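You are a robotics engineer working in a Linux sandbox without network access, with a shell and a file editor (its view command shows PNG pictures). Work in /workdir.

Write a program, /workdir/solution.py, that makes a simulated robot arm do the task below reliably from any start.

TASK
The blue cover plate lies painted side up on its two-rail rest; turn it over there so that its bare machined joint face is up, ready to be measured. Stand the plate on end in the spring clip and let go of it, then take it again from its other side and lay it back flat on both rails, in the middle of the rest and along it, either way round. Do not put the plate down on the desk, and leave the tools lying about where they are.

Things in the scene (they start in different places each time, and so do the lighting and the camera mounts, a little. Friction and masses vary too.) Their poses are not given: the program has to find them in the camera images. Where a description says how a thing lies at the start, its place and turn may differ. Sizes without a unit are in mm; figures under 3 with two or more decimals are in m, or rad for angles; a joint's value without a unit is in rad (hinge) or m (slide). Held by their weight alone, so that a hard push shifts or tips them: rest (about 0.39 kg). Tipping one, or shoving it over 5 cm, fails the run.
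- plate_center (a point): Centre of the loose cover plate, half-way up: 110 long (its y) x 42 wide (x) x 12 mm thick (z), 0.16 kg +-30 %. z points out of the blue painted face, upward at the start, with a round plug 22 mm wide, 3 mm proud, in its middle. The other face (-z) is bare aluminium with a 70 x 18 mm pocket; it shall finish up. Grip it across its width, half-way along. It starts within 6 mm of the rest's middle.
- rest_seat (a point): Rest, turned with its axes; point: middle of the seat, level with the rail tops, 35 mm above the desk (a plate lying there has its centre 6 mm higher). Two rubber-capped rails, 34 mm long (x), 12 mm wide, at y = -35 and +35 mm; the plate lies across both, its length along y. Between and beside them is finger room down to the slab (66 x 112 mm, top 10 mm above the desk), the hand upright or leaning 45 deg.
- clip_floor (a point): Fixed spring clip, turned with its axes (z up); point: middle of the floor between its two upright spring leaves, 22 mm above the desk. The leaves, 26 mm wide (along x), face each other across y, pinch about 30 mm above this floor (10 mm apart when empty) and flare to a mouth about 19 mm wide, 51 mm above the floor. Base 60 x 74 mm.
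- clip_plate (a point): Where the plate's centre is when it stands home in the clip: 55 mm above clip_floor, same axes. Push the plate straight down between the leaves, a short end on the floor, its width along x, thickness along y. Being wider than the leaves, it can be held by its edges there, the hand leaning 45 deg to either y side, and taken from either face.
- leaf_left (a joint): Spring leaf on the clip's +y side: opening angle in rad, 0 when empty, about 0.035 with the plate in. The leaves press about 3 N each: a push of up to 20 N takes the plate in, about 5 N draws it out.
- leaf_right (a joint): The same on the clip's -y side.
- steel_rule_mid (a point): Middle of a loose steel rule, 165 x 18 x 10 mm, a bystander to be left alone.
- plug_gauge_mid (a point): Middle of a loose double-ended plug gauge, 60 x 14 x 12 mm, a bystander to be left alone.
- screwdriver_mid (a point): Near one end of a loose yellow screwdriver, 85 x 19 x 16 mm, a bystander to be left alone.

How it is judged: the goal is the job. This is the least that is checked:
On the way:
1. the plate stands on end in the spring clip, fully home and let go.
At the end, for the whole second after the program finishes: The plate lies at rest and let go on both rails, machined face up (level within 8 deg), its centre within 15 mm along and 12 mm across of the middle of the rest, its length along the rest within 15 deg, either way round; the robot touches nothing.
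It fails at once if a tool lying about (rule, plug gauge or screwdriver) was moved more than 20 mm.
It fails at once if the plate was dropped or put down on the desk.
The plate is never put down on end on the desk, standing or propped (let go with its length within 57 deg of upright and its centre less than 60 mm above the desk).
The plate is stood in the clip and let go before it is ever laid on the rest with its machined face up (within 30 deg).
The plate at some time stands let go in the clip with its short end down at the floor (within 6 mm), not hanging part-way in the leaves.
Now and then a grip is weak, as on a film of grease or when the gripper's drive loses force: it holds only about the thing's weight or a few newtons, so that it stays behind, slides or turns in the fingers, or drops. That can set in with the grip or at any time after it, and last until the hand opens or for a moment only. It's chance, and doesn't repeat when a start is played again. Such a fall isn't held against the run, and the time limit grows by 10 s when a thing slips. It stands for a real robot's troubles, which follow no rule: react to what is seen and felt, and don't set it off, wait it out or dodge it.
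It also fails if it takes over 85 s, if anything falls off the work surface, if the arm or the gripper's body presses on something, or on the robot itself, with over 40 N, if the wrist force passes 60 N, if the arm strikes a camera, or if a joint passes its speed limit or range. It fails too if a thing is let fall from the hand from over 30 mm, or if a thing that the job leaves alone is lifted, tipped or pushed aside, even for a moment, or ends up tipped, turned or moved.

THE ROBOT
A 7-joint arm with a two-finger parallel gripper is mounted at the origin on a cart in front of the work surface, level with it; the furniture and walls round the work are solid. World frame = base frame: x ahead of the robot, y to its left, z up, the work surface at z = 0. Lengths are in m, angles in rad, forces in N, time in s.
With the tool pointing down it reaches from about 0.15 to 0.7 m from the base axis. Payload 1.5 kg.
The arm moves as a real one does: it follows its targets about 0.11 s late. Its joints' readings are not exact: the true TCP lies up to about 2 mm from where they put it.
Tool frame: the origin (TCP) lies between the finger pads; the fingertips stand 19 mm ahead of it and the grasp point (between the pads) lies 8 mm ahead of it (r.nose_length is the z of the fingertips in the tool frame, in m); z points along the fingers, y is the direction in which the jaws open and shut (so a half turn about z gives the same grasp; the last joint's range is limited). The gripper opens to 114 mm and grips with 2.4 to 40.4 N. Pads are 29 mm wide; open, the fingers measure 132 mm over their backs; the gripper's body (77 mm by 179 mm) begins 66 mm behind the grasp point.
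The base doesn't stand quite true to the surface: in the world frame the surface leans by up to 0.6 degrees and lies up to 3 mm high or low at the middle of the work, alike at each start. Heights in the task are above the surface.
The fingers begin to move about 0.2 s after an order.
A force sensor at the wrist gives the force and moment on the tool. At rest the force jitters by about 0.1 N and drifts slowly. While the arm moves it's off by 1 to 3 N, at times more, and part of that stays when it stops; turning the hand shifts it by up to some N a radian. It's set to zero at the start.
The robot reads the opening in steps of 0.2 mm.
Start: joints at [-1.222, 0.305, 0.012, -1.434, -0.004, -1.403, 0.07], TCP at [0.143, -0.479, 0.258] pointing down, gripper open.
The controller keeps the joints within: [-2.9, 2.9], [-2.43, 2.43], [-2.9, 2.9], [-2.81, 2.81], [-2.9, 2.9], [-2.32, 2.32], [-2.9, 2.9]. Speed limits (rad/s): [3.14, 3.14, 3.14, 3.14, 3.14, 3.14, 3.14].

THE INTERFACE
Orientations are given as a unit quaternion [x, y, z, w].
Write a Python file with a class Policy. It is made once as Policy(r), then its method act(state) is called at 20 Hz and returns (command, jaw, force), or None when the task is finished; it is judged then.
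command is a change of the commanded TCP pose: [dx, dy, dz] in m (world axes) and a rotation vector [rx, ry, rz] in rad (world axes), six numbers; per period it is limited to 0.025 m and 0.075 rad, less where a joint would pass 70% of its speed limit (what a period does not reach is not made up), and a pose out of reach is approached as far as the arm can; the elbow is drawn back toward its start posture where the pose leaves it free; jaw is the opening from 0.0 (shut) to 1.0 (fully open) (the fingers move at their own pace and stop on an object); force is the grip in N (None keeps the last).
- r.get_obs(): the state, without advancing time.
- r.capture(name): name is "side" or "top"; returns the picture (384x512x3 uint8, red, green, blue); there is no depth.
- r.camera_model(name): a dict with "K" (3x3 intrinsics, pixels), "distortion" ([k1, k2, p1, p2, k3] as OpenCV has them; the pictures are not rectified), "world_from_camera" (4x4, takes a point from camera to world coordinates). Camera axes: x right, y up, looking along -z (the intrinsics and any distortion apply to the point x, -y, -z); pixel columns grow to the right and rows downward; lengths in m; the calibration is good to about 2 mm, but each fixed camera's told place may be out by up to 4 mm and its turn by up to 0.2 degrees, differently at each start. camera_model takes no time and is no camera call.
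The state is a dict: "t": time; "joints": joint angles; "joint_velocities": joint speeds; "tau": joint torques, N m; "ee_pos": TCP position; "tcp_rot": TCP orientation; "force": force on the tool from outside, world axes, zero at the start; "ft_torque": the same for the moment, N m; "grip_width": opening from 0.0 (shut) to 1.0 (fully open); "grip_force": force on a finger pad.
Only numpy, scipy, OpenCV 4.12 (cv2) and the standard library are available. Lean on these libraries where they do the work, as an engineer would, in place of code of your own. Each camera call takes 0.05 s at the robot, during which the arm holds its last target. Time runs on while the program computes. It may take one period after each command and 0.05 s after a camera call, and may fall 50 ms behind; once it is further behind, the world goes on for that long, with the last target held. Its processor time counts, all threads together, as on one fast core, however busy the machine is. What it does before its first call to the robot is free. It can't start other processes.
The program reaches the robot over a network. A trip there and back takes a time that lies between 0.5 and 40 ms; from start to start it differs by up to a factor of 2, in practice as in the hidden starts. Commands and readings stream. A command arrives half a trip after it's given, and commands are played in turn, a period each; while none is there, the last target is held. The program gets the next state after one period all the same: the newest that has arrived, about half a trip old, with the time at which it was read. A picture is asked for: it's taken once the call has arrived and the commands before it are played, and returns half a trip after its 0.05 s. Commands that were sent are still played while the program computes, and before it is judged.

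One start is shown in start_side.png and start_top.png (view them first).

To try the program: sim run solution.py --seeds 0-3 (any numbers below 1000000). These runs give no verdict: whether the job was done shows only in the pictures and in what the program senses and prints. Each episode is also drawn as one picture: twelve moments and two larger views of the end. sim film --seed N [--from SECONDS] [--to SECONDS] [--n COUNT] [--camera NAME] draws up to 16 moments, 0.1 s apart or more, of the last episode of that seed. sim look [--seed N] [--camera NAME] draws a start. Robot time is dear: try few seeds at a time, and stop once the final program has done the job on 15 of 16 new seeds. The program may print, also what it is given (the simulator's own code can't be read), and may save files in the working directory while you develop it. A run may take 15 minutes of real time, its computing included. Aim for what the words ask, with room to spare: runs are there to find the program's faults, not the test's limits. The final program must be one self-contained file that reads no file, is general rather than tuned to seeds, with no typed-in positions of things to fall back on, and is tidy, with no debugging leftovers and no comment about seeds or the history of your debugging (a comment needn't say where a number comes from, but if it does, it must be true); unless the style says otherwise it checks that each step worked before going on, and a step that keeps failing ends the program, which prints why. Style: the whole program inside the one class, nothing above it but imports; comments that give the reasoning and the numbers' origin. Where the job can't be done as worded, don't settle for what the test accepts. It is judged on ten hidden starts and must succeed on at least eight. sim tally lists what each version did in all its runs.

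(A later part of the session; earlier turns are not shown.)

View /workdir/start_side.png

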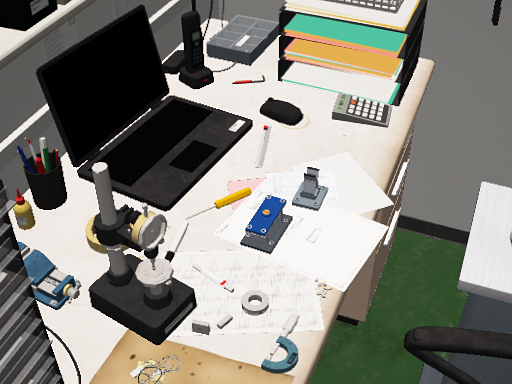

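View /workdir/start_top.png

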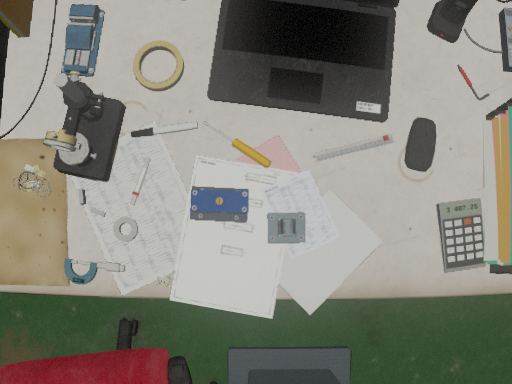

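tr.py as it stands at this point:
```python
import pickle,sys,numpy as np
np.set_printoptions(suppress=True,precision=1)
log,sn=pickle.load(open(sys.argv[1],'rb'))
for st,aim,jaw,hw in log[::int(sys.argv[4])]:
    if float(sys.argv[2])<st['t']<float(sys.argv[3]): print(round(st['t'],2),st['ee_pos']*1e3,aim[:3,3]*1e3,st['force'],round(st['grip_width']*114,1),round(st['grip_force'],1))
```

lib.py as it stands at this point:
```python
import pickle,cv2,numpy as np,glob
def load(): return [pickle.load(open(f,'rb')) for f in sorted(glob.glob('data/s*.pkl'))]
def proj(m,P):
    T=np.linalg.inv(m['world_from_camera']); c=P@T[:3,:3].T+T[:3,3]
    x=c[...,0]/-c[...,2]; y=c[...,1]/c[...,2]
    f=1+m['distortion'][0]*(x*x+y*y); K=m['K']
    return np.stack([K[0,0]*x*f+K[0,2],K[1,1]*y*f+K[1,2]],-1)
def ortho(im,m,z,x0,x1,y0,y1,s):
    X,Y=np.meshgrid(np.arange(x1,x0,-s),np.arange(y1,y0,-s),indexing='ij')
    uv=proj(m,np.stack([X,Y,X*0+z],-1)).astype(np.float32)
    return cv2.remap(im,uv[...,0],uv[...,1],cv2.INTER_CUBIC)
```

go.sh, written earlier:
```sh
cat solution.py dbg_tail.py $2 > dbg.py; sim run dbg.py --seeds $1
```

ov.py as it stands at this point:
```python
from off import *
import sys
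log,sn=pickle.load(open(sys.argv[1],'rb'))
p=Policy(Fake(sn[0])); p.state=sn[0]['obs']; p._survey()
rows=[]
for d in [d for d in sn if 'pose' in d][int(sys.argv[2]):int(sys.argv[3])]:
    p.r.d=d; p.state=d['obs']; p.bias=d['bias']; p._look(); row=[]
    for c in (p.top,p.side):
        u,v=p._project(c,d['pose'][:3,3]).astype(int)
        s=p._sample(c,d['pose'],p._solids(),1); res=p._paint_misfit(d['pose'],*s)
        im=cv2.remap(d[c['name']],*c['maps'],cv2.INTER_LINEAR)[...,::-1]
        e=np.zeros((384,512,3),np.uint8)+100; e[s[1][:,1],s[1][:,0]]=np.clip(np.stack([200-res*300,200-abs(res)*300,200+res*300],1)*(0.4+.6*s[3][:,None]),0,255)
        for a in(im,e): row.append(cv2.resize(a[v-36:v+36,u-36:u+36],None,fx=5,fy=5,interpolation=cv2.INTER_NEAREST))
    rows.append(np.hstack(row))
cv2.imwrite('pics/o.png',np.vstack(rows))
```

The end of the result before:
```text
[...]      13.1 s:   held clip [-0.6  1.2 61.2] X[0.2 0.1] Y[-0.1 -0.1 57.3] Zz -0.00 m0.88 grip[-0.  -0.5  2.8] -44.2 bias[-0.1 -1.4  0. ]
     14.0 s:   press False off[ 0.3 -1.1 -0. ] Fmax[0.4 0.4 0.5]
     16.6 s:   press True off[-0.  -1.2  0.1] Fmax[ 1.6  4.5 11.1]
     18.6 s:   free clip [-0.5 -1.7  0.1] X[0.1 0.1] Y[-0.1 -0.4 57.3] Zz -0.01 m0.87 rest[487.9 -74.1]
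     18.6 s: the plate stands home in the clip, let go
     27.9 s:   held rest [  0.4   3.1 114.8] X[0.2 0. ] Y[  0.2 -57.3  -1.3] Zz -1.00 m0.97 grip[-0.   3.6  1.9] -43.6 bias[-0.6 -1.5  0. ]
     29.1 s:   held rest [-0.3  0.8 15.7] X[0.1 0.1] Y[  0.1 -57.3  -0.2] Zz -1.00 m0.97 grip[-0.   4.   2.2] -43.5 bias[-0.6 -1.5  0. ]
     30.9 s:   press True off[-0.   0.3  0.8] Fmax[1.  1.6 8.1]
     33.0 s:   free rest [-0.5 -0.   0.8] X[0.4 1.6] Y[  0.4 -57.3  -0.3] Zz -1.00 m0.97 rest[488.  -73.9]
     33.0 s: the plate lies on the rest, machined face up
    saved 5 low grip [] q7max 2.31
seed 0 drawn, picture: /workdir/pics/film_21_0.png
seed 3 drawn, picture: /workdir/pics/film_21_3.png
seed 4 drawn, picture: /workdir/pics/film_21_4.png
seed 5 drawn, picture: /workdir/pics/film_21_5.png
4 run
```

```bash
cd /workdir; sh go.sh 6-13 > out.txt; grep -v "held\|press False\|drawn" out.txt
```

View /workdir/pics/film_21_4.png

```text
seed 6: ran (47.89 s, 1.56 s of it while the program computed)
  peaks (forces smoothed over 0.04 s; joint_speed as a share of its limit): {'wrist_N': 11.79, 'joint_speed': 0.44}
  printed:
    rest [470.3 163.1] clip [513.9  -0.5] bias [-0.1 -1.1 -0. ]
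      7.9 s: the plate has slipped out of the fingers
     10.6 s:   free rest [-2.2 -3.8  4.4] X[-3.5  1.1] Y[ 3.6 56.9 -6.1] Zz 0.99 m0.93 rest[470.2 163.6]
     30.4 s:   press True off[ 0.2 -0.8 -0.8] Fmax[ 1.4  4.7 12.2]
     32.7 s:   free clip [-0.  -0.3 -0.3] X[0.1 0.5] Y[ -0.5   0.6 -57.3] Zz -0.01 m0.88 rest[470.3 163.4]
     32.7 s: the plate stands home in the clip, let go
     44.4 s:   press True off[ 0.1 -0.   1.2] Fmax[0.7 1.9 8. ]
     46.5 s:   free rest [-0.3 -0.6  0.8] X[ 0.2 -1.9] Y[ 0.1 57.3  0.7] Zz -1.00 m0.97 rest[470.2 163.5]
     46.5 s: the plate lies on the rest, machined face up
    saved 9 low grip [(7.5, 30), (7.8, 14)] q7max 2.23
seed 7: ran (35.15 s, 0.79 s of it while the program computed)
  peaks (forces smoothed over 0.04 s; joint_speed as a share of its limit): {'wrist_N': 12.02, 'joint_speed': 0.55}
  printed:
    rest [479.1   3.5] clip [437.7 158.1] bias [ 0.4 -2.8  0. ]
     16.8 s:   press True off[ 0.2 -2.   0.2] Fmax[ 1.9  4.5 12.8]
     18.9 s:   free clip [-1.2 -3.1  0.5] X[-0.1  0.3] Y[-0.3  0.2 57.3] Zz 0.00 m0.90 rest[479.1   3.5]
     18.9 s: the plate stands home in the clip, let go
     31.6 s:   press True off[0.1 0.1 0.8] Fmax[0.8 2.5 8.4]
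     33.7 s:   free rest [-0.3  0.4  0.7] X[0.6 3.5] Y[  0.6 -57.3  -0.3] Zz -1.00 m0.97 rest[479.1   3.2]
     33.7 s: the plate lies on the rest, machined face up
    saved 8 low grip [] q7max 2.29
seed 8: ran (33.72 s, 0.73 s of it while the program computed)
  peaks (forces smoothed over 0.04 s; joint_speed as a share of its limit): {'wrist_N': 11.88, 'joint_speed': 0.56}
  printed:
    rest [445.7 153. ] clip [463.  -33.4] bias [0.  0.2 0. ]
     16.3 s:   press True off[ 0.  -0.6 -0.3] Fmax[ 1.2  4.2 12.8]
     18.3 s:   free clip [-0.2 -1.  -0.7] X[-0.2 -0.6] Y[ 0.6 -1.  57.3] Zz -0.02 m0.87 rest[445.7 153.1]
     18.3 s: the plate stands home in the clip, let go
     30.2 s:   press True off[ 0.1 -0.4 -0.4] Fmax[0.6 1.  7.6]
     32.3 s:   free rest [-0.7  0.3 -0.1] X[ 0.4 -1.3] Y[  0.4 -57.3   0. ] Zz -1.00 m0.97 rest[445.9 153.3]
     32.3 s: the plate lies on the rest, machined face up
    saved 6 low grip [] q7max 2.34
seed 9: ran (33.94 s, 0.72 s of it while the program computed)
  peaks (forces smoothed over 0.04 s; joint_speed as a share of its limit): {'wrist_N': 11.81, 'joint_speed': 0.5}
  printed:
    rest [457.6  -8.5] clip [513.8 207.9] bias [ 1.4 -3.4  0. ]
     16.1 s:   press True off[-0.1 -0.7 -0.6] Fmax[ 1.7  5.7 12.3]
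     18.3 s:   free clip [ 0.3 -0.5 -0.5] X[ 0.4 -0.1] Y[ 0.1 -0.5 57.3] Zz -0.01 m0.87 rest[457.5  -8.3]
     18.3 s: the plate stands home in the clip, let go
     30.4 s:   press True off[0.1 0.2 0.4] Fmax[0.7 2.7 7.9]
     32.5 s:   free rest [-1.1 -0.9  0.1] X[-0.  -1.1] Y[ -0.  -57.3  -0.7] Zz -1.00 m0.97 rest[457.6  -8.5]
     32.5 s: the plate lies on the rest, machined face up
    saved 7 low grip [] q7max 2.41
seed 10: ran (33.66 s, 0.72 s of it while the program computed)
  peaks (forces smoothed over 0.04 s; joint_speed as a share of its limit): {'wrist_N': 11.38, 'joint_speed': 0.43}
  printed:
    rest [539.1 128.8] clip [535.8 -10.4] bias [ 0.9 -3.2  0. ]
     15.8 s:   press True off[-0.  -0.6 -1.3] Fmax[ 2.   4.6 12.3]
     18.3 s:   free clip [-0.2 -0.9 -1.1] X[-0.1 -0.4] Y[ 0.4 -0.1 57.3] Zz -0.00 m0.90 rest[539.1 128.6]
     18.3 s: the plate stands home in the clip, let go
     30.2 s:   press True off[-0.2  1.2  1.1] Fmax[1.1 0.6 8.4]
     32.3 s:   free rest [-0.  -1.7  0.9] X[-0.4  2.7] Y[ -0.4 -57.3  -0.1] Zz -1.00 m0.95 rest[539.1 128.3]
     32.3 s: the plate lies on the rest, machined face up
    saved 10 low grip [] q7max 2.23
seed 11: ran (34.11 s, 0.52 s of it while the program computed)
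  peaks (forces smoothed over 0.04 s; joint_speed as a share of its limit): {'wrist_N': 11.53, 'joint_speed': 0.58}
  printed:
    rest [417.4 175. ] clip [420.8  26.3] bias [-4.8 -0.1  0. ]
     15.6 s:   press True off[ 0.3  0.4 -0.1] Fmax[ 1.   3.4 13. ]
     17.8 s:   free clip [ 0.6 -1.6 -0.5] X[0.2 0.7] Y[-0.7  2.1 57.3] Zz 0.04 m0.93 rest[417.4 175.1]
     17.8 s: the plate stands home in the clip, let go
     30.3 s:   press True off[-0.2  1.   1.1] Fmax[1.2 2.2 8.1]
     32.7 s:   free rest [-1.1 -0.3  0.9] X[0.5 0.9] Y[  0.5 -57.3  -0.4] Zz -1.00 m0.97 rest[417.4 174.9]
     32.7 s: the plate lies on the rest, machined face up
    saved 11 low grip [] q7max 2.35
seed 12: ran (34.9 s, 0.71 s of it while the program computed)
  peaks (forces smoothed over 0.04 s; joint_speed as a share of its limit): {'wrist_N': 11.72, 'joint_speed': 0.52}
  printed:
    rest [447.   17.1] clip [508.6 165. ] bias [-0.9  0.4  0. ]
     17.3 s:   press True off[-0.1 -1.4 -1.3] Fmax[ 1.5  4.8 11.5]
     19.4 s:   free clip [-0.6 -1.1 -1.1] X[0.1 0.2] Y[-0.1 -1.  57.3] Zz -0.02 m0.87 rest[447.   17.1]
     19.4 s: the plate stands home in the clip, let go
     31.3 s:   press True off[0.1 0.2 1.2] Fmax[1.2 2.9 8.9]
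     33.5 s:   free rest [-0.7 -0.   1.1] X[0.4 2.2] Y[  0.4 -57.3  -0.3] Zz -1.00 m0.97 rest[447.  17.]
     33.5 s: the plate lies on the rest, machined face up
    saved 12 low grip [(24.6, 30)] q7max 2.35
seed 13: ran (32.16 s, 0.81 s of it while the program computed)
  peaks (forces smoothed over 0.04 s; joint_speed as a share of its limit): {'wrist_N': 10.54, 'joint_speed': 0.51}
  printed:
    rest [477.5  35.8] clip [537.8 190.8] bias [3.9 0.9 0. ]
     15.1 s:   press True off[ 0.4  0.2 -0.9] Fmax[ 2.6  2.6 12.2]
     17.2 s:   free clip [-1.2  0.6 -0.8] X[0.8 0.1] Y[-0.  -1.2 57.3] Zz -0.02 m0.89 rest[477.5  35.8]
     17.2 s: the plate stands home in the clip, let go
     28.6 s:   press True off[ 0.1  0.2 -1. ] Fmax[0.7 1.2 4.8]
     30.8 s:   free rest [-0.8 -0.3  1. ] X[0.2 0.1] Y[  0.2 -57.3  -0.6] Zz -1.00 m0.97 rest[477.5  36.2]
     30.8 s: the plate lies on the rest, machined face up
    saved 13 low grip [(23.4, 29), (23.7, 29), (24.0, 29), (24.3, 29), (24.6, 29), (24.9, 29), (25.2, 29), (25.5, 29), (26.1, 29), (26.4, 29), (26.7, 29), (27.0, 29), (27.5, 29), (27.8, 29), (28.1, 29), (28.4, 29)] q7max 2.31
8 run
```

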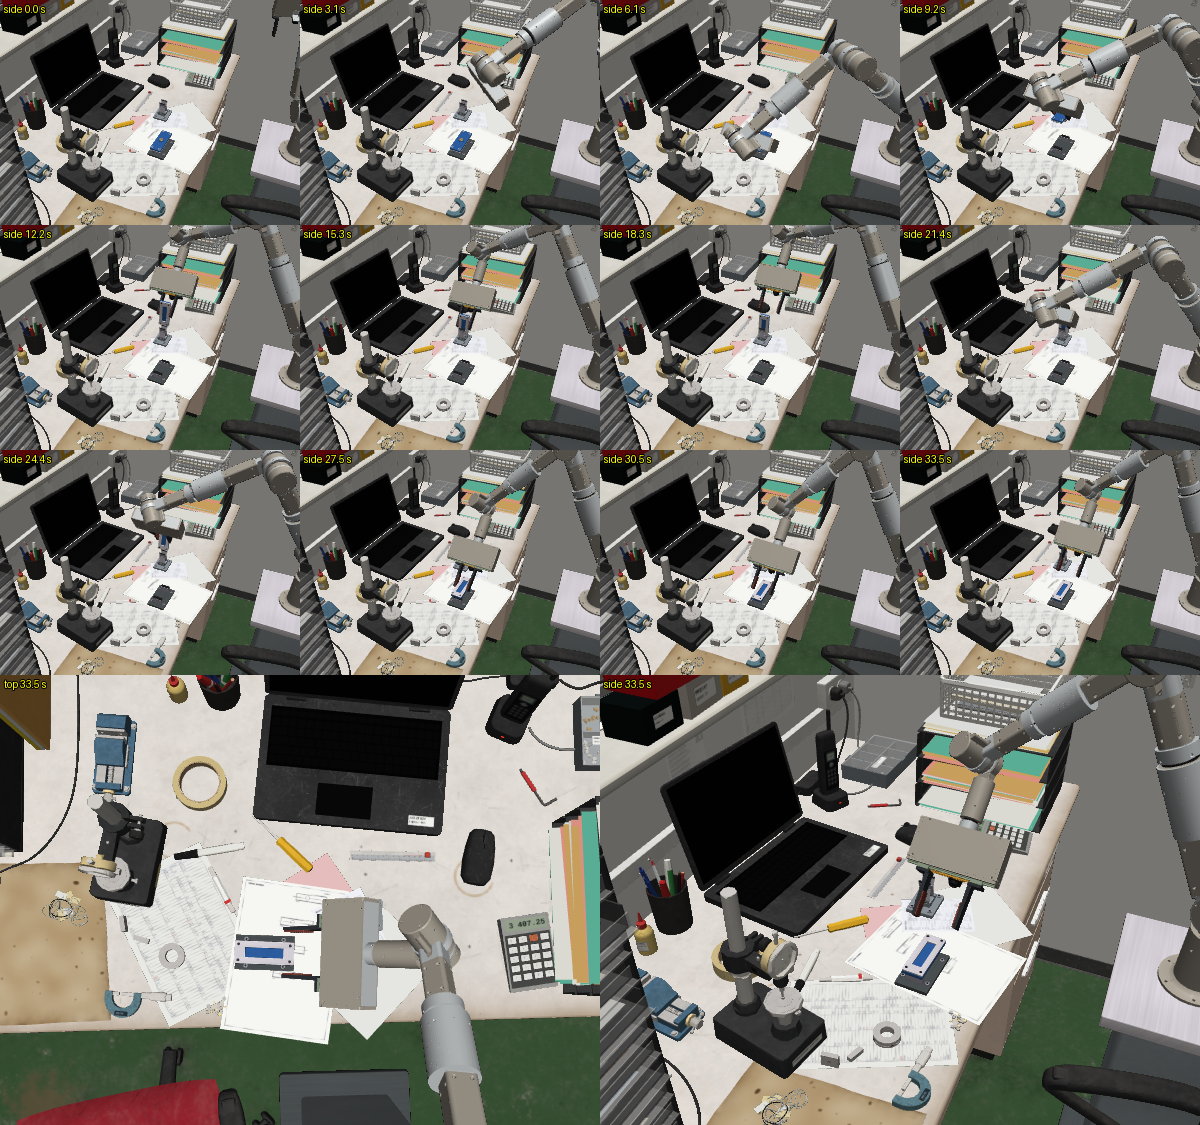

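```bash
cd /workdir; sed -n 1,18p out.txt; python3 tr.py runs/r009.pkl 6.3 9 2; python3 tr.py runs/r013.pkl 27 29.3 2; python3 - <<'E'
from lib import *
d=load()[6]
D=load()
for i in (0,8):
  d=D[i]; print(i)
d=D[9]
cv2.imwrite('pics/o.png',np.hstack([cv2.resize(d[n][...,::-1],None,fx=2,fy=2,interpolation=cv2.INTER_CUBIC) for n in('top','side')]))
E
```

View /workdir/pics/o.png

```text
seed 6: ran (47.89 s, 1.56 s of it while the program computed)
  peaks (forces smoothed over 0.04 s; joint_speed as a share of its limit): {'wrist_N': 11.79, 'joint_speed': 0.44}
  printed:
    rest [470.3 163.1] clip [513.9  -0.5] bias [-0.1 -1.1 -0. ]
      7.9 s: the plate has slipped out of the fingers
     10.6 s:   free rest [-2.2 -3.8  4.4] X[-3.5  1.1] Y[ 3.6 56.9 -6.1] Zz 0.99 m0.93 rest[470.2 163.6]
     23.8 s:   held clip [-0.5  6.2 79.4] X[ 0.3 -0.1] Y[  0.   -7.  -56.9] Zz 0.12 m0.90 grip[-0.   1.1  6.1] 38.0 bias[-0.9 -1.2  0. ]
     25.2 s:   held clip [ 0.3  1.3 61.9] X[0.2 0. ] Y[ -0.   -0.6 -57.3] Zz 0.01 m0.89 grip[-0.1  1.8  7.1] 37.3 bias[-0.7 -1.2 -0. ]
     26.1 s:   held clip [-0.4 -1.4 60.2] X[ 0.3 -0.1] Y[  0.1   0.6 -57.3] Zz -0.01 m0.90 grip[-0.1  1.2  6.2] 38.0 bias[-1.  -1.2 -0. ]
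     27.2 s:   held clip [-0.  -1.  60.6] X[0.2 0.1] Y[ -0.1   0.1 -57.3] Zz -0.00 m0.90 grip[-0.1  0.8  5.8] 38.1 bias[-0.9 -1.2 -0. ]
     28.1 s:   press False off[-0.5 -0.2 -1.1] Fmax[0.5 0.5 0.6]
     30.4 s:   press True off[ 0.2 -0.8 -0.8] Fmax[ 1.4  4.7 12.2]
     32.7 s:   free clip [-0.  -0.3 -0.3] X[0.1 0.5] Y[ -0.5   0.6 -57.3] Zz -0.01 m0.88 rest[470.3 163.4]
     32.7 s: the plate stands home in the clip, let go
     41.3 s:   held rest [  0.    4.1 116.7] X[-0.3 -0.4] Y[-0.3 57.3  1.5] Zz -1.00 m0.97 grip[ 0.  -2.   2.9] 43.5 bias[-0.6 -1.2  0. ]
     42.6 s:   held rest [ 1.2 -0.7 14.9] X[ 0.2 -0.2] Y[ 0.2 57.3  0. ] Zz -1.00 m0.97 grip[ 0.  -1.4  2.5] 43.5 bias[-0.  -1.1 -0. ]
     44.4 s:   press True off[ 0.1 -0.   1.2] Fmax[0.7 1.9 8. ]
     46.5 s:   free rest [-0.3 -0.6  0.8] X[ 0.2 -1.9] Y[ 0.1 57.3  0.7] Zz -1.00 m0.97 rest[470.2 163.5]
6.32 [469.7 163.   47.5] [468.7 157.9  41. ] [-0.9 -1.4  0.3] 71.9 0.0
6.42 [469.6 162.7  46.9] [468.7 157.9  41. ] [-1.  -1.5  0.8] 71.9 0.0
6.52 [468.6 163.7  46.6] [468.7 157.9  41. ] [-1.1 -1.6  0.4] 71.9 0.0
6.62 [467.3 165.2  46.3] [468.7 157.9  41. ] [-0.9 -1.9  0.6] 71.9 0.0
6.72 [467.5 165.1  46.4] [467.6 158.3  40.7] [-1.  -1.6  0.7] 71.9 0.0
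6.82 [468.1 164.7  46.6] [467.6 158.3  40.7] [-0.8 -1.6  0.7] 71.9 0.0
6.92 [468.5 164.5  46.7] [467.6 158.3  40.7] [-1.1 -1.8  0.8] 71.9 0.0
7.02 [468.8 164.4  46.7] [467.6 158.3  40.7] [-1.1 -1.6  0.7] 67.4 0.0
7.12 [468.9 164.3  46.8] [467.6 158.3  40.7] [-1.  -1.3  0.6] 57.1 0.0
7.22 [469.  164.2  46.8] [467.6 158.3  40.7] [-1.1 -1.5  0.7] 45.9 0.0
7.32 [468.8 164.2  46.8] [467.6 158.3  40.7] [-1.5 -1.4  0.8] 41.7 40.0
7.42 [468.8 164.2  46.8] [467.6 158.3  43.2] [-1.3 -1.4  0.8] 41.7 40.0
7.52 [468.8 164.3  46.9] [467.6 158.3  49.9] [-1.  -2.1 -0.6] 41.9 15.1
7.62 [468.9 164.4  48.2] [467.6 158.3  60. ] [-0.6 -1.9 -1.1] 41.9 13.8
7.72 [468.1 163.9  54.6] [467.6 158.3  72.6] [-1.  -2.  -0.4] 41.7 13.8
7.82 [468.5 163.9  66.1] [467.6 158.3  86.7] [-1.  -1.9 -0.8] 39.8 13.4
7.92 [469.2 163.9  80.7] [467.6 158.3  86.7] [-1.  -2.   0.6] 17.3 0.0
8.02 [470.  164.3  91.2] [467.6 158.3  86.7] [-0.5 -1.6  1.2] 2.4 0.0
8.12 [469.3 164.4  92.7] [467.6 158.3  86.7] [-1.2 -1.7  0.6] 1.2 0.0
8.22 [468.9 164.3  93.2] [467.6 158.3  86.7] [-1.1 -1.7  0.7] 10.0 0.0
8.32 [468.8 164.1  93.8] [467.6 158.3  86.7] [-1.  -1.6  0.8] 21.0 0.0
8.42 [469.  164.3  94.1] [467.6 158.3  86.7] [-1.  -1.5  0.6] 32.3 0.0
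8.52 [469.2 164.4  94.4] [467.6 158.3  86.7] [-1.  -1.4  0.6] 43.5 0.0
8.62 [469.3 164.5  94.8] [467.6 158.3  86.7] [-0.9 -1.5  0.9] 54.8 0.0
8.72 [469.3 164.5  94.4] [467.6 158.3  86.7] [-1.  -1.5  0.9] 66.0 0.0
8.82 [469.2 164.4  93.8] [467.6 158.3  86.7] [-1.2 -1.6  0.9] 71.3 0.0
8.92 [469.1 164.4  93.4] [467.6 158.3  86.7] [-1.  -1.6  0.8] 71.9 0.0
27.28 [471.9  27.   60.5] [478.2  33.3  49.7] [ 1.6 -0.8 -2.3] 41.7 28.7
27.38 [472.1  26.9  58.7] [478.   33.3  46.2] [ 1.6 -0.7 -2.4] 41.7 28.7
27.48 [471.7  26.9  55.3] [477.8  33.3  43.8] [ 1.8 -0.8 -2.5] 41.7 28.7
27.58 [471.4  26.9  51.8] [477.7  33.4  42.6] [ 1.7 -1.2 -2.6] 41.7 28.7
27.68 [471.1  26.9  49.7] [477.7  33.4  41.4] [ 1.6 -1.1 -2.4] 41.7 28.7
27.78 [471.1  26.9  48.3] [477.7  33.5  40.2] [ 1.5 -0.9 -2.5] 41.7 28.7
27.88 [471.1  27.   47.5] [477.6  33.5  39. ] [ 1.5 -1.3 -0.4] 41.7 28.7
27.98 [471.2  27.2  47.1] [477.6  33.5  38.8] [ 1.3 -1.8  2.2] 41.7 28.7
28.08 [471.2  27.2  45.7] [477.6  33.5  39.6] [ 1.1 -1.9  1.6] 41.7 28.7
28.18 [471.2  27.2  45.4] [477.6  33.5  40.4] [ 0.8 -1.9  2. ] 41.7 28.7
28.28 [471.2  27.2  45.4] [477.6  33.5  41.2] [ 1.3 -1.8  1.9] 41.7 28.7
28.38 [471.2  27.3  45.4] [477.6  33.5  42. ] [ 1.6 -1.8  1.9] 41.7 28.7
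28.48 [471.2  27.3  45.4] [477.6  33.5  42.8] [ 1.9 -1.8  1.9] 41.7 28.7
28.58 [471.1  27.3  45.5] [477.6  33.5  43.2] [ 2.4 -0.6 -0.9] 41.7 28.7
28.68 [469.7  27.1  45.9] [477.6  33.5  43.2] [ 1.1 -1.1 -2.5] 41.7 28.7
28.78 [470.   27.1  46.9] [477.6  33.5  43.2] [ 1.7 -1.2 -2.9] 41.7 28.7
28.88 [470.1  27.7  48.4] [477.6  33.5  43.2] [ 1.1 -1.1 -0.4] 45.6 0.0
28.98 [470.4  28.1  49. ] [477.6  33.5  43.2] [ 1.6 -0.9 -0.7] 55.7 0.0
29.08 [470.5  28.   49.2] [477.6  33.5  43.2] [ 1.7 -0.9 -0.4] 66.9 0.0
29.18 [470.7  27.5  49.2] [477.6  33.5  43.2] [ 1.5 -1.  -0.8] 71.4 0.0
29.28 [470.9  27.3  49.2] [477.6  33.5  43.2] [ 1.7 -1.  -0.7] 71.9 0.0
0
8
```

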